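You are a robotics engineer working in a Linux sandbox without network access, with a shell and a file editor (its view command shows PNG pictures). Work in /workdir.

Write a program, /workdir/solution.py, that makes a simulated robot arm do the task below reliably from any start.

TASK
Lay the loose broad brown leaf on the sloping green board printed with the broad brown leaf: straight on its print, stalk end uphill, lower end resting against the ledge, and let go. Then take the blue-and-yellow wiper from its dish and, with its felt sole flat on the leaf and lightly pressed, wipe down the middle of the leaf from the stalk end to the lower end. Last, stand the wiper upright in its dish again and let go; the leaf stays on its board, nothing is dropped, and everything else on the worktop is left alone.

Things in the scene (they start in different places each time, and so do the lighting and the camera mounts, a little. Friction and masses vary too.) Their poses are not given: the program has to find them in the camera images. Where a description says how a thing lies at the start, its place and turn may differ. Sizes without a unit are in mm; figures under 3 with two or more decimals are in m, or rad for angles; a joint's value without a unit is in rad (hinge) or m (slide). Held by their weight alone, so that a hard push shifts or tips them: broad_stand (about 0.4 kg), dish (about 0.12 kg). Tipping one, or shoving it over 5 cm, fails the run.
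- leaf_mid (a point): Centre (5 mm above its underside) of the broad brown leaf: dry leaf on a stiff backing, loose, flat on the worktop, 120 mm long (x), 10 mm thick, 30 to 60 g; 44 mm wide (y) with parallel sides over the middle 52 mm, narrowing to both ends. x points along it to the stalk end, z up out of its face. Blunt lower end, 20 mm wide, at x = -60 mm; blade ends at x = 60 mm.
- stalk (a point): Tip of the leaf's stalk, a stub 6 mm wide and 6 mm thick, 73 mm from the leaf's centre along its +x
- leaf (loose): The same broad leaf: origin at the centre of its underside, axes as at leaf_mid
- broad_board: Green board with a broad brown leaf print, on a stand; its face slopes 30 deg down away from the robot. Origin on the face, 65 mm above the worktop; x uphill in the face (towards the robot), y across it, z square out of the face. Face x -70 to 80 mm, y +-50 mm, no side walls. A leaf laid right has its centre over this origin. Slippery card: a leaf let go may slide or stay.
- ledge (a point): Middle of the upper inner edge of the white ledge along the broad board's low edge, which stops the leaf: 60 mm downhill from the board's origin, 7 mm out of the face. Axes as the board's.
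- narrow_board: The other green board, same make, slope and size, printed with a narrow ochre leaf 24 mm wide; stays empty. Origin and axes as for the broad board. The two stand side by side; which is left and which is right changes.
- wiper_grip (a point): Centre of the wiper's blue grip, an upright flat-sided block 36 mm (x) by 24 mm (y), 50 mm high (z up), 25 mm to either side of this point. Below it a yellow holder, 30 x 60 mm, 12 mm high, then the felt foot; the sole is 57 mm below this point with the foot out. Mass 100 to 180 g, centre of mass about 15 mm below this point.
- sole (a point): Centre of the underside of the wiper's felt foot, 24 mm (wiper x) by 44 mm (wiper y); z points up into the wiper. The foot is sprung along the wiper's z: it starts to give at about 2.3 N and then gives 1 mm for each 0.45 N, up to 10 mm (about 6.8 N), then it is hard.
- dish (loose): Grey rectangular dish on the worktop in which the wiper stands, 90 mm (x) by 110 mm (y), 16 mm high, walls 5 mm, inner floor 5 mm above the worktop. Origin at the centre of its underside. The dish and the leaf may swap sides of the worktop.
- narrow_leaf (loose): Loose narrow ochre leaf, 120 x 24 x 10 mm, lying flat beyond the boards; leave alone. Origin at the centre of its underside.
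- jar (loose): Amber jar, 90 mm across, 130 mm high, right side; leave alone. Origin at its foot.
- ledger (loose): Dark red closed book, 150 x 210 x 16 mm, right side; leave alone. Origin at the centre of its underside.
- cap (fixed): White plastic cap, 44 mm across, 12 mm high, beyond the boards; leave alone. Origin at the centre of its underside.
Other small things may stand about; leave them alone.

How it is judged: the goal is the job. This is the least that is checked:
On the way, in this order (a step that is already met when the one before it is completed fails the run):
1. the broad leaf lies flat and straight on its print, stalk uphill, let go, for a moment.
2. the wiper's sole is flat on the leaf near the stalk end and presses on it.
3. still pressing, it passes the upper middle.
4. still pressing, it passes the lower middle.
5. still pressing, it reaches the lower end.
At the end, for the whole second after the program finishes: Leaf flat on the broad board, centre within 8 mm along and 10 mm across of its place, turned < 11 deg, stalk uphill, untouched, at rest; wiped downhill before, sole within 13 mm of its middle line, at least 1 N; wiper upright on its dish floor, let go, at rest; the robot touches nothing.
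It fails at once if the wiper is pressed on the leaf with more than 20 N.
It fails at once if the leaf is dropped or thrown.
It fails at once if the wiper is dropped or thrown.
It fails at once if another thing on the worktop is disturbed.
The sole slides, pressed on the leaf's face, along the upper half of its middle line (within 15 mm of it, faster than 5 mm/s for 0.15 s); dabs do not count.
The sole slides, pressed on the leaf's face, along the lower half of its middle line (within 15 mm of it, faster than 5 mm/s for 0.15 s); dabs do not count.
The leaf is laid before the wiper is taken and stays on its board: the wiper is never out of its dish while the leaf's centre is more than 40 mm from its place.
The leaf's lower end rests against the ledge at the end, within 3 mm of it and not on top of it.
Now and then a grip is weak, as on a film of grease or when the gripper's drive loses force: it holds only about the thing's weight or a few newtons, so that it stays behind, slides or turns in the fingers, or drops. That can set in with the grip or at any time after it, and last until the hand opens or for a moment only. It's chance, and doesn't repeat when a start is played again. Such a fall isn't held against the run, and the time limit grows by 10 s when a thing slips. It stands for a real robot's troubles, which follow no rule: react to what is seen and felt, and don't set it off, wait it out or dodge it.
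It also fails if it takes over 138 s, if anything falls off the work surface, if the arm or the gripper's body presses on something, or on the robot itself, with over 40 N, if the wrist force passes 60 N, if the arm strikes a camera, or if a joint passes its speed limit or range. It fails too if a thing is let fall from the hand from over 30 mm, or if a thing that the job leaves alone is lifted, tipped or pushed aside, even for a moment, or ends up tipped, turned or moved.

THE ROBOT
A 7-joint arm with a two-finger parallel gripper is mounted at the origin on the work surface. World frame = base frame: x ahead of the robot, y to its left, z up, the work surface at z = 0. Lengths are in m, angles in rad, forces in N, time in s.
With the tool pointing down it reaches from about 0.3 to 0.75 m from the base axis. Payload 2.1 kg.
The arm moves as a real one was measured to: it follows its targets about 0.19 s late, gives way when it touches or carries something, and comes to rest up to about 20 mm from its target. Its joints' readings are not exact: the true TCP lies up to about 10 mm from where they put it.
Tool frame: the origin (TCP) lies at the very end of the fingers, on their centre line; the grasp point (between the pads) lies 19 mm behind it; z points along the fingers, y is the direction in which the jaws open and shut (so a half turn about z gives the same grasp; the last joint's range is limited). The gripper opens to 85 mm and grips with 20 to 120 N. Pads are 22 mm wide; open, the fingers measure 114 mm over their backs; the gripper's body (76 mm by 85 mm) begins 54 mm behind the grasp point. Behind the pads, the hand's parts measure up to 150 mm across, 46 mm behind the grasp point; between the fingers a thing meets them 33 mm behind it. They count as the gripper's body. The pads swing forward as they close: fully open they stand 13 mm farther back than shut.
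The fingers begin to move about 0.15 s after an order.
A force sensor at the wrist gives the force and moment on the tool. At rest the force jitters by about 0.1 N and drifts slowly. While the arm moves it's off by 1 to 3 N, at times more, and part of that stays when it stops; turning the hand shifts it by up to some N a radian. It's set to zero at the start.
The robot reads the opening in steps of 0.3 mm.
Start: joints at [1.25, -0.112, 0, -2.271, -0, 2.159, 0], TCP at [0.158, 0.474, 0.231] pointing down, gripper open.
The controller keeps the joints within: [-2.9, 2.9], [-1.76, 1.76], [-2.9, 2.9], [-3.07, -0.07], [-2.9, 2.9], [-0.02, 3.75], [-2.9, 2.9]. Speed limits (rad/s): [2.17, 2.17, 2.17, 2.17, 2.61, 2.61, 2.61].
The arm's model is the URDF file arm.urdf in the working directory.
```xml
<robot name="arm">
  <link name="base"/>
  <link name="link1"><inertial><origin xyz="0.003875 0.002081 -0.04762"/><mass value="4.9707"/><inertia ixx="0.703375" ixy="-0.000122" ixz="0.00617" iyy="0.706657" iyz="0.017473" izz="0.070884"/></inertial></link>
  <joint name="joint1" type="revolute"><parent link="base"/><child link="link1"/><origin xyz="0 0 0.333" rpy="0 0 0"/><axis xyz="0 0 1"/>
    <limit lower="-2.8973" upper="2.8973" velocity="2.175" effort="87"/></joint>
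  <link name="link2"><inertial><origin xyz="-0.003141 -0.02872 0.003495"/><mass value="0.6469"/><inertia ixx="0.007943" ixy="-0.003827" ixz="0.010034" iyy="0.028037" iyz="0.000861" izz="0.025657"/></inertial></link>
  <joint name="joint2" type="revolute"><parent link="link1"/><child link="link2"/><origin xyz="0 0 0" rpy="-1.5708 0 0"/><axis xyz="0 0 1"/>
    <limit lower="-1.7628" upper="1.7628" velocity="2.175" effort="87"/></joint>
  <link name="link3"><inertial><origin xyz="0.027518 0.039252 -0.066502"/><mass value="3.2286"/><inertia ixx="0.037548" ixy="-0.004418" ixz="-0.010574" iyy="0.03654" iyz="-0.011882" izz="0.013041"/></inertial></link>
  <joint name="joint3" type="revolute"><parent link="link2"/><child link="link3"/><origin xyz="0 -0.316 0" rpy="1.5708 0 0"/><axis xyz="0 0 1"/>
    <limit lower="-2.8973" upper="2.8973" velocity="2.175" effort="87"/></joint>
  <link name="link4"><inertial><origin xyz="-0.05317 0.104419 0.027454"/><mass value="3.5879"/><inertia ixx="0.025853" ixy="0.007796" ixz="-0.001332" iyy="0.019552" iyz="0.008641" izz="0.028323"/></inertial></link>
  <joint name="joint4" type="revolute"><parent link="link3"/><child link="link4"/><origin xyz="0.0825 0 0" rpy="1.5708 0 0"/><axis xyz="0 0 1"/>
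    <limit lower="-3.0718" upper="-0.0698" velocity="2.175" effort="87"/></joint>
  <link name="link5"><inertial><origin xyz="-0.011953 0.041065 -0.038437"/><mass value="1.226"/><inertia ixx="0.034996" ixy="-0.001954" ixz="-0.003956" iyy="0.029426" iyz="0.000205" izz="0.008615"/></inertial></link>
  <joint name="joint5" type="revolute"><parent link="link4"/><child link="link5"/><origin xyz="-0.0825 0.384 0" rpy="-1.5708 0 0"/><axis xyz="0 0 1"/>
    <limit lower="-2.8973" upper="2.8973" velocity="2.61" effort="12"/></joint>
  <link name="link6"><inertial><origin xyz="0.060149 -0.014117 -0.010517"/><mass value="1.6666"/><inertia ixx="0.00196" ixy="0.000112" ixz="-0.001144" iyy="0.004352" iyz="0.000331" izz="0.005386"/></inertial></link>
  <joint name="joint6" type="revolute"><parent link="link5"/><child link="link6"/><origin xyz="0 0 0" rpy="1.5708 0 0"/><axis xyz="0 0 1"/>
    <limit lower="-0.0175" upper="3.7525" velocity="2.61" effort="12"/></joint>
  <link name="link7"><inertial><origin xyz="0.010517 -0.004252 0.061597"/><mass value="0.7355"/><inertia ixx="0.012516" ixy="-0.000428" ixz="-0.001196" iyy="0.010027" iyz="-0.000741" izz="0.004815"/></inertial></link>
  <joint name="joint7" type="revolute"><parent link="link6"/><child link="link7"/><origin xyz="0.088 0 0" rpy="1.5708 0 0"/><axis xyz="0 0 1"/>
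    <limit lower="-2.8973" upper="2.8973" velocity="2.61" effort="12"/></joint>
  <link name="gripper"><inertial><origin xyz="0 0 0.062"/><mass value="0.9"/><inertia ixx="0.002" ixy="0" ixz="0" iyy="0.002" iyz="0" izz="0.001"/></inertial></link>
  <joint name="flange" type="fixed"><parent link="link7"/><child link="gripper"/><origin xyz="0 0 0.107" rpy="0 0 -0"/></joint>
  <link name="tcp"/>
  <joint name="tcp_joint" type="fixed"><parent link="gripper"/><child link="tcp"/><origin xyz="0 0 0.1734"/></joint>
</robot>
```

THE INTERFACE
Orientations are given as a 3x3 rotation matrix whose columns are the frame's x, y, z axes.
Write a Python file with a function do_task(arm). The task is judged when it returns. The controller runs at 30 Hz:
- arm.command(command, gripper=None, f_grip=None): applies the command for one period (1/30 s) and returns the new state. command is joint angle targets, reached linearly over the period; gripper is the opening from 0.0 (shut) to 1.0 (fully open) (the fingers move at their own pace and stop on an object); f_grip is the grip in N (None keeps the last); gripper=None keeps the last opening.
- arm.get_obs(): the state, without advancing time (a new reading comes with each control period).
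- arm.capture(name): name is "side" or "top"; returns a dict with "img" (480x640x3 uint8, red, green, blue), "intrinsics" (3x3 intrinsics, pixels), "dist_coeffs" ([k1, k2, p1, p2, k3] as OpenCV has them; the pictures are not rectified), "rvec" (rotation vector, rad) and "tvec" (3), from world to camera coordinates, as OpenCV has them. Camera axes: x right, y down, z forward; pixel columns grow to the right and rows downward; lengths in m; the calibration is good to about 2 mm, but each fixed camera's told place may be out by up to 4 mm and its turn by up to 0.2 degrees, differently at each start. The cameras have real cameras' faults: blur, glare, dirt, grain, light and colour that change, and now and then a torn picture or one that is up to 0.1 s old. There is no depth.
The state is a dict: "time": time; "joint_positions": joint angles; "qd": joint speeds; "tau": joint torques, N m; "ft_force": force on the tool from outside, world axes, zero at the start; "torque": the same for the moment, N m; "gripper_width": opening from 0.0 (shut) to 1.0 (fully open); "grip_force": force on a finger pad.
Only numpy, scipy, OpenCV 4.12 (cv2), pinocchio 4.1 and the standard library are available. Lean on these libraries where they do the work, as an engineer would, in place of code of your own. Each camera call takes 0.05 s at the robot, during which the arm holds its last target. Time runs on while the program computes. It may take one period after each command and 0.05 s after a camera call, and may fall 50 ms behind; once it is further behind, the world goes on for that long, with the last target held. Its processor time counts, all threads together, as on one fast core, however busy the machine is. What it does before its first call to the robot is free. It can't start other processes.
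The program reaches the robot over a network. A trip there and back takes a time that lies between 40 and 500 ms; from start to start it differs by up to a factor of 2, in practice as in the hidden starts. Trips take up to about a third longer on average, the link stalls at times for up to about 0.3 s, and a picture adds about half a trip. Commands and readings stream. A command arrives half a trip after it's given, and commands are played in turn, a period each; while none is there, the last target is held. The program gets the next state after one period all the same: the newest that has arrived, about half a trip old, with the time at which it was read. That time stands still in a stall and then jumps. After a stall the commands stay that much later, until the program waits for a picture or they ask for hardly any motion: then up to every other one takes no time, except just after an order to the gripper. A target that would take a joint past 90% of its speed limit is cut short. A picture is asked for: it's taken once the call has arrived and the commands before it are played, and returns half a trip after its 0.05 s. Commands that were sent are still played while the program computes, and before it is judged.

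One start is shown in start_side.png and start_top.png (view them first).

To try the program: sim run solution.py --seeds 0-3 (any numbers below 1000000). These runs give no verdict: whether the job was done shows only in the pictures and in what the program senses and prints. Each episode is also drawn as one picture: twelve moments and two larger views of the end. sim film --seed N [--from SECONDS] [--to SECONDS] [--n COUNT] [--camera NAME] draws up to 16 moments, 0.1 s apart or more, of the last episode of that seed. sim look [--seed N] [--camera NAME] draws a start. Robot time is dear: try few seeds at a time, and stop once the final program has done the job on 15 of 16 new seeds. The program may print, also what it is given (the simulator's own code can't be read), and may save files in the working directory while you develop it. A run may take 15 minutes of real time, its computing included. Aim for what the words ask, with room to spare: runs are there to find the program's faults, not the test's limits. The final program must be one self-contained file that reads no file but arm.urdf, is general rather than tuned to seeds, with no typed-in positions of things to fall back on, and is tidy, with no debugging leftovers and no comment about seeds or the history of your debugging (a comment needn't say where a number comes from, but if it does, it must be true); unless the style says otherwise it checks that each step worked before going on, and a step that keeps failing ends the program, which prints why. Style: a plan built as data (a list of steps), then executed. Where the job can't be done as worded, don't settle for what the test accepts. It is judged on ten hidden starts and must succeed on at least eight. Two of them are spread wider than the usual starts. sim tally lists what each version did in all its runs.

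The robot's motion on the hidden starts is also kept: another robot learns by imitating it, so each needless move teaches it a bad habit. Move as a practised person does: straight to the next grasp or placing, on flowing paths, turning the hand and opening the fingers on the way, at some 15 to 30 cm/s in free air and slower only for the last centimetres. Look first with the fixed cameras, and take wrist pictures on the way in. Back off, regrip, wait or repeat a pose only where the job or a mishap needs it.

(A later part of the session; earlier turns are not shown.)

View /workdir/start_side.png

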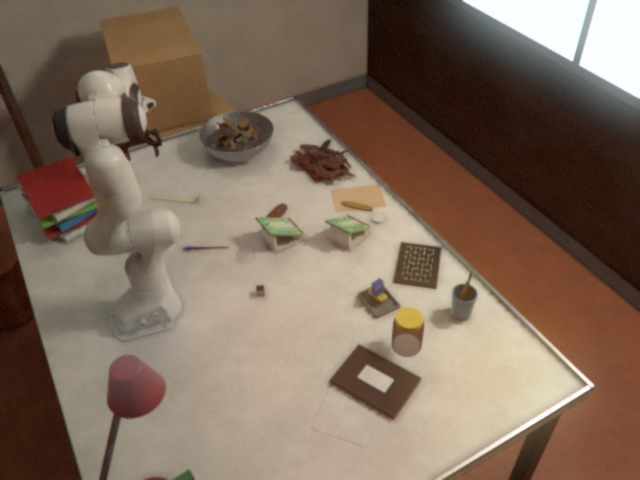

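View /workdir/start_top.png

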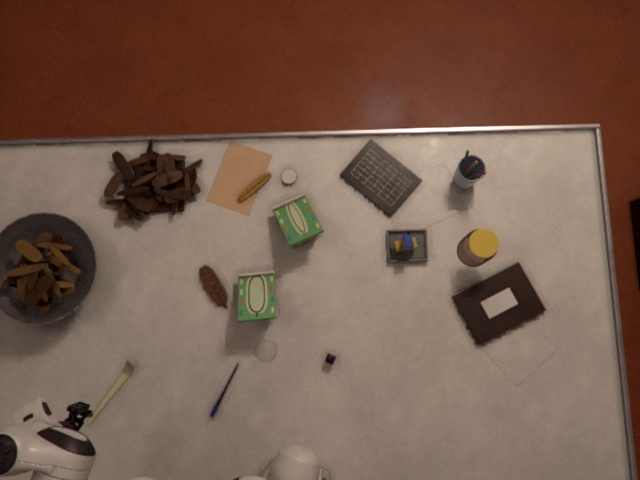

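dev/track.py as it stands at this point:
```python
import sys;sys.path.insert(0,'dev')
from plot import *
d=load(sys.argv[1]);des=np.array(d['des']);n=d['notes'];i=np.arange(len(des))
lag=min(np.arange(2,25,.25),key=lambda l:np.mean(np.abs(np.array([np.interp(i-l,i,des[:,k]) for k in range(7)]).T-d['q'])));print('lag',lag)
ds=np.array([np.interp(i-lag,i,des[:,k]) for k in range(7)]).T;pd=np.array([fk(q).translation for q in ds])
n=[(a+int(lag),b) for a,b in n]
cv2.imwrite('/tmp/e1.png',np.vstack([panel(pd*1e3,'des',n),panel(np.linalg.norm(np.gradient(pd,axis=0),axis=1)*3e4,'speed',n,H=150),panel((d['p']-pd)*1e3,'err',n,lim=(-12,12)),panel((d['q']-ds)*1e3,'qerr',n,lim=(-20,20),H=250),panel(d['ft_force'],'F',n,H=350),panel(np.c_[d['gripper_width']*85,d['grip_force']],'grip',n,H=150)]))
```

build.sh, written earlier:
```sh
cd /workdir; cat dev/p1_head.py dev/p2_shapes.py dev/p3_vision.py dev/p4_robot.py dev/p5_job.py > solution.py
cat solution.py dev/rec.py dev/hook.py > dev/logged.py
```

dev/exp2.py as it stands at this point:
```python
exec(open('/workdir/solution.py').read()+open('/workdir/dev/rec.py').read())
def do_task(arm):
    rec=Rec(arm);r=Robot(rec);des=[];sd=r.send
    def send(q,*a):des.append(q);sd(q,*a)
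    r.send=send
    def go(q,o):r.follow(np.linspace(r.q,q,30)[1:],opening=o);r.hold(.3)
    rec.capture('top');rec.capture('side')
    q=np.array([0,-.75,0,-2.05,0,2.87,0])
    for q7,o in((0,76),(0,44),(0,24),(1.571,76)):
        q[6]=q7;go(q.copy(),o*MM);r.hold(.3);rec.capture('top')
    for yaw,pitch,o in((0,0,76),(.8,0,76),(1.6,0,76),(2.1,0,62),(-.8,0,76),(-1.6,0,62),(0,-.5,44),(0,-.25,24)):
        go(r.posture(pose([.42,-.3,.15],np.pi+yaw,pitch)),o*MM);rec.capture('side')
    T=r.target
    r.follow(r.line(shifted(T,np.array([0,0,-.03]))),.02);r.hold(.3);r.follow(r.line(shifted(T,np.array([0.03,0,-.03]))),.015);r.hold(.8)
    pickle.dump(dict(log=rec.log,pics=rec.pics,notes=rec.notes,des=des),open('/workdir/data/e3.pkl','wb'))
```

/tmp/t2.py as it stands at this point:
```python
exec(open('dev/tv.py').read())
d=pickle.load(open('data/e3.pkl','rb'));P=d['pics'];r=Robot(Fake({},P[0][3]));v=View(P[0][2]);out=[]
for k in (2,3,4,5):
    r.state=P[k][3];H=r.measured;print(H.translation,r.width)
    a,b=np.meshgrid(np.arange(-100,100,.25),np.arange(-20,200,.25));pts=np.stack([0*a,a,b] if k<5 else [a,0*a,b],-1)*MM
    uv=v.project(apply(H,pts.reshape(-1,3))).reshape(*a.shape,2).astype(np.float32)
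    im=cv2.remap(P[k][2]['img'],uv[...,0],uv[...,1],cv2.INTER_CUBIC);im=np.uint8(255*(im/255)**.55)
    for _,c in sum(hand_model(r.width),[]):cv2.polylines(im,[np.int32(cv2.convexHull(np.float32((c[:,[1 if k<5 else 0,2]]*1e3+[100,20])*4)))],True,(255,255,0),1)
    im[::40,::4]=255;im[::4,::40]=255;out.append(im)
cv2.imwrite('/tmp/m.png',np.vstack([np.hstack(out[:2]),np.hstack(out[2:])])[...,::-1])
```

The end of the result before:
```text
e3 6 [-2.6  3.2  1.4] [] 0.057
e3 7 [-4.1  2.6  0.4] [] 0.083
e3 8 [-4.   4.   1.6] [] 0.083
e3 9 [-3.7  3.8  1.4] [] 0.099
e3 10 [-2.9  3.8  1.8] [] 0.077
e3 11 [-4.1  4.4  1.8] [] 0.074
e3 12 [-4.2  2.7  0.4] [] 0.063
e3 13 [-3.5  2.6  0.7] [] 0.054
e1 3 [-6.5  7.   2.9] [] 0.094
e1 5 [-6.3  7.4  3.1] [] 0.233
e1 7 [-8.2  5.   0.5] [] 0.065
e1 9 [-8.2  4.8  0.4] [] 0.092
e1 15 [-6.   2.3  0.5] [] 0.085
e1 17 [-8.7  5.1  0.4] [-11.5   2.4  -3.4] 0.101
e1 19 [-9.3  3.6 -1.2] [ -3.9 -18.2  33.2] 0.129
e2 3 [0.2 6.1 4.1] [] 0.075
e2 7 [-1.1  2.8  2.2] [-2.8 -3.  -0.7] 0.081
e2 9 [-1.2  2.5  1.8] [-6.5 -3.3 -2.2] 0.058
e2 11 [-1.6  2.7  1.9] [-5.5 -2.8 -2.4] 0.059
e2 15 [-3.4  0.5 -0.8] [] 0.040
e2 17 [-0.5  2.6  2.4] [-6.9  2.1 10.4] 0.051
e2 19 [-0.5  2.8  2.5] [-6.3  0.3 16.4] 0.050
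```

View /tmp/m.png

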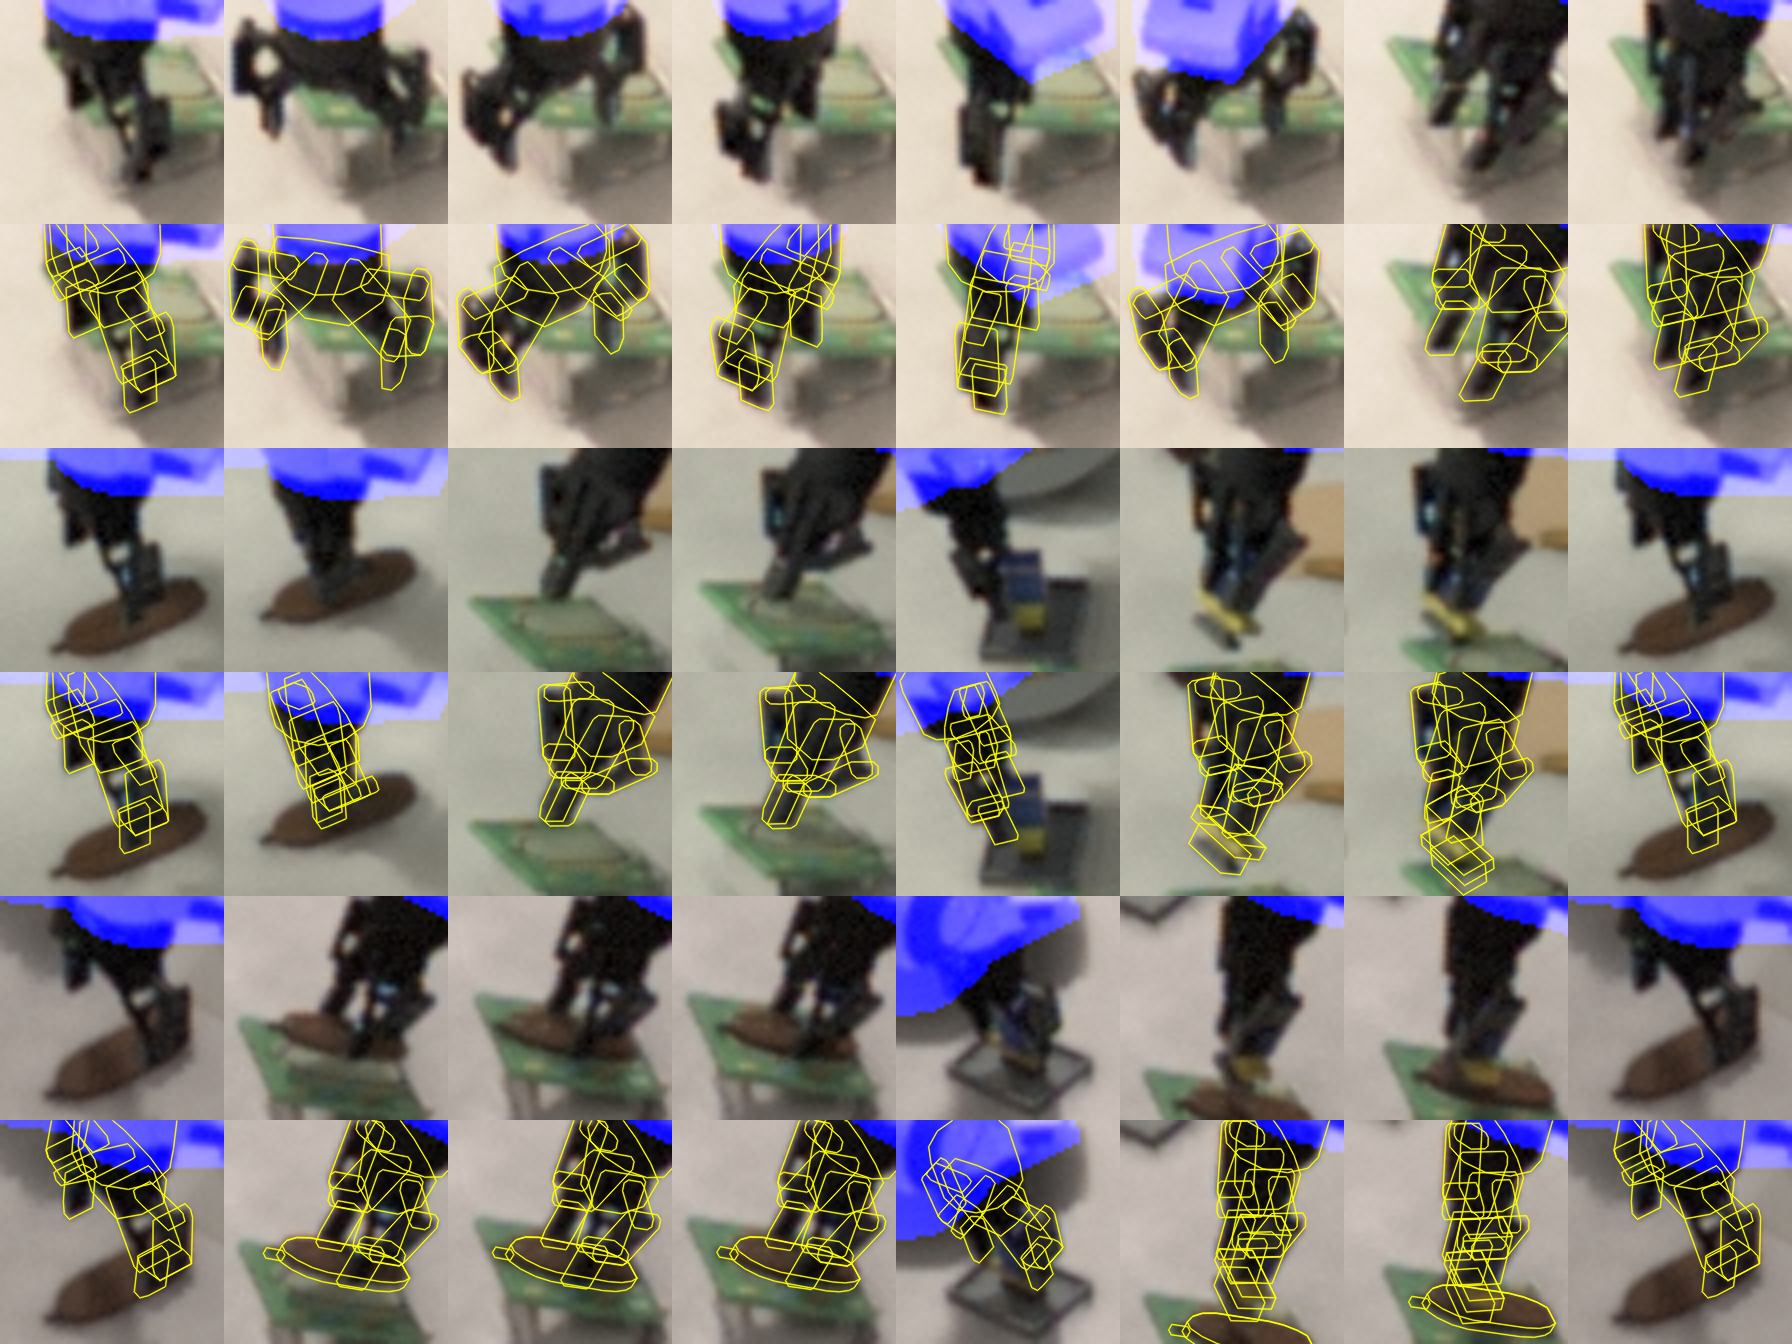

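```bash
cd /workdir; cat > dev/exp3.py <<'E'
exec(open('/workdir/solution.py').read()+open('/workdir/dev/rec.py').read())
def do_task(arm):
    rec=Rec(arm);j=Job(rec);r=j.robot;j.survey();j.reach_for_wiper();j.grip_wiper()
    r.follow(r.line(shifted(r.target,.15*UP)))
    q=np.array([0,-.75,0,-2.05,0,2.87,0])
    for q7 in(0,1.571):
        q[6]=q7;r.follow(np.linspace(r.q,q,30)[1:]);r.hold(.3);rec.capture('top')
    pickle.dump(dict(log=rec.log,pics=rec.pics,grasp=j.grasp.homogeneous),open('/workdir/data/e4.pkl','wb'))
E
cat > dev/go.sh <<'E'
cd /workdir; sh dev/build.sh; sim run dev/logged.py --seeds $1 > /tmp/out.txt 2>&1
python3 - <<'P'
import re,os
s=None
for l in open('/tmp/out.txt'):
    m=re.match(r'seed (\d+):',l)
    if m:s=m[1]
    m=re.search(r'FILE (\S+)',l)
    if m:os.rename(m[1],f'/workdir/data/run{s}.pkl')
P
cat /tmp/out.txt >> data/all.txt; cat /tmp/out.txt
E
sim run dev/exp3.py --seeds 5; sh dev/go.sh 1-2
cat > /tmp/t2.py <<'E'
exec(open('dev/tv.py').read())
d=pickle.load(open('data/e4.pkl','rb'));P=d['pics'];r=Robot(Fake({},P[0][3]));v=View(P[0][2]);out=[]
for k in (-2,-1):
    r.state=P[k][3];H=r.measured*pin.SE3(d['grasp']).inverse()
    a,b=np.meshgrid(np.arange(-60,60,1/6),np.arange(-20,110,1/6));pts=np.stack([0*a,a,b] if k==-2 else [a,0*a,b],-1)*MM
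    uv=v.project(apply(H,pts.reshape(-1,3))).reshape(*a.shape,2).astype(np.float32)
    im=cv2.remap(P[k][2]['img'],uv[...,0],uv[...,1],cv2.INTER_CUBIC);im=np.uint8(255*(im/255)**.7)
    im[::60,::4]=255;im[::4,::60]=255;out.append(im)
cv2.imwrite('/tmp/m.png',np.hstack(out)[...,::-1])
E
python3 /tmp/t2.py; python3 dev/track.py data/run1.pkl
```

View /tmp/m.png

View /tmp/e1.png

```text
seed 5: ran (16.59 s, 0.38 s of it while the program computed)
  peaks (forces smoothed over 0.04 s; joint_speed as a share of its limit): {'wrist_N': 2.62, 'joint_speed': 0.69}
seed 5 drawn, picture: /workdir/pics/film_13_5.png
1 run
seed 1: ran (42.48 s, 0.88 s of it while the program computed)
  peaks (forces smoothed over 0.04 s; joint_speed as a share of its limit): {'wrist_N': 11.72, 'joint_speed': 0.54}
  printed:
      0.0 survey
       board [601.3 -39.4  65. ] leaf [ 462.  -238.7    0. ] 178 wiper [457.9 388.4   5. ] 153 shift [  1.6 -15.    0. ]
      1.7 reach_for_leaf
       grasp [ 0.   0.  -0.1] 0 [76. 40.]
       sight [ 9.5 -1.9] 0.097 e [-5.7  7.8 -0.4] track [-0.5 -1.1  0.4]
      6.0 grip_leaf
       feel [-0.7 -0.1  4. ]
      9.3 carry_leaf
       sight [ 1.  -0.3  0.7 -2.5  0.4] 0.067 e [-5.7 10.  -4.2] track [-0.2  0.   2. ]
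     12.1 lay_leaf
       feel [-0.4 -1.7  0.3]
       feel [-3.2  1.4  1.5]
     18.9 reach_for_wiper
       grasp [-5.2  0.  42.7] 16 [62. 40.]
     21.3 check_leaf
       LEAF (array([-1.8,  1.7, -0. ]), 0.115, array([12.6, 18.2, 17.4]))
     22.1 grip_wiper
       sight [-0.1  2.6] 0.035 e [-6.6  8.1 -4.1] track [ 0.5 -0.8  0.7]
     24.7 carry_wiper
       sight [ 1.2 -1.3  3.9 -0.5  0.9] 0.076 e [-6.  11.1 -4.2] track [-0.6 -1.4  0.7]
     28.0 wipe
       feel [-1.4 -1.1  3.6]
     32.1 return_wiper
       sight [-4.8 -1.6  1.5  4.1 -2.2] 0.053 e [-5.6  5.7 -6.6] track [-0.1 -1.   0.5]
     35.3 stand_wiper
       feel [-1.   1.  -2.4]
     39.4 check_result
       LEAF (array([-0.2,  2. , -0.3]), 0.114, array([13.1, 19. , 17.5]))
    The leaf is laid and wiped, and the wiper is back in its dish.
     41.0 FILE /workdir/data/r7006637863.pkl
seed 2: ran (41.59 s, 0.78 s of it while the program computed)
  peaks (forces smoothed over 0.04 s; joint_speed as a share of its limit): {'wrist_N': 8.17, 'joint_speed': 0.4}
  printed:
      0.0 survey
       board [462.5 -12.3  65. ] leaf [ 564.9 -356.     0. ] -176 wiper [545.2 384.3   5. ] -155 shift [-1.6  4.5  0. ]
      1.7 reach_for_leaf
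       grasp [ 0.   0.  -0.1] 0 [76. 40.]
       sight [6.  4.9] 0.080 e [1.5 7.1 2.7] track [-0.9 -0.1  1. ]
      6.5 grip_leaf
       feel [-0.5 -0.9  8.5]
      9.6 carry_leaf
       sight [-0.9  0.1  2.9  0.1  0.5] 0.073 e [ 2.  10.2 -4.8] track [ 0.1 -0.9  0.9]
     12.8 lay_leaf
       feel [ 0.8  2.4 -1.9]
       feel [-2.2  2.3  0.5]
     18.6 reach_for_wiper
       grasp [ 0.  0. 42.] 0 [62. 40.]
     20.9 check_leaf
       LEAF (array([-1.6,  3.7, -0.6]), 0.2, array([17.2, 27.5, 29.4]))
     21.8 grip_wiper
       sight [0.6 1.2] 0.041 e [-0.9  9.4 -4.3] track [-1.  -0.4  0.7]
     24.3 carry_wiper
       sight [-0.3  0.  -2.2 -1.   3.6] 0.054 e [ 2.6  9.7 -3.3] track [ 0.1 -1.1  0.7]
     27.5 wipe
       feel [-0.5  1.7  1.7]
     31.4 return_wiper
       sight [ -0.3   1.6   3.8 -11.5   3.5] 0.051 e [ 0.   9.7 -3.6] track [-1.1 -0.2  0.4]
     34.7 stand_wiper
       feel [ 0.6 -0.2  1.4]
     38.4 check_result
       LEAF (array([-1.6,  3.6, -1.1]), 0.189, array([16.5, 27.2, 28.6]))
    The leaf is laid and wiped, and the wiper is back in its dish.
     40.1 FILE /workdir/data/r7005967356.pkl
seed 1 drawn, picture: /workdir/pics/film_15_1.png
seed 2 drawn, picture: /workdir/pics/film_15_2.png
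2 run
lag 16.0
```

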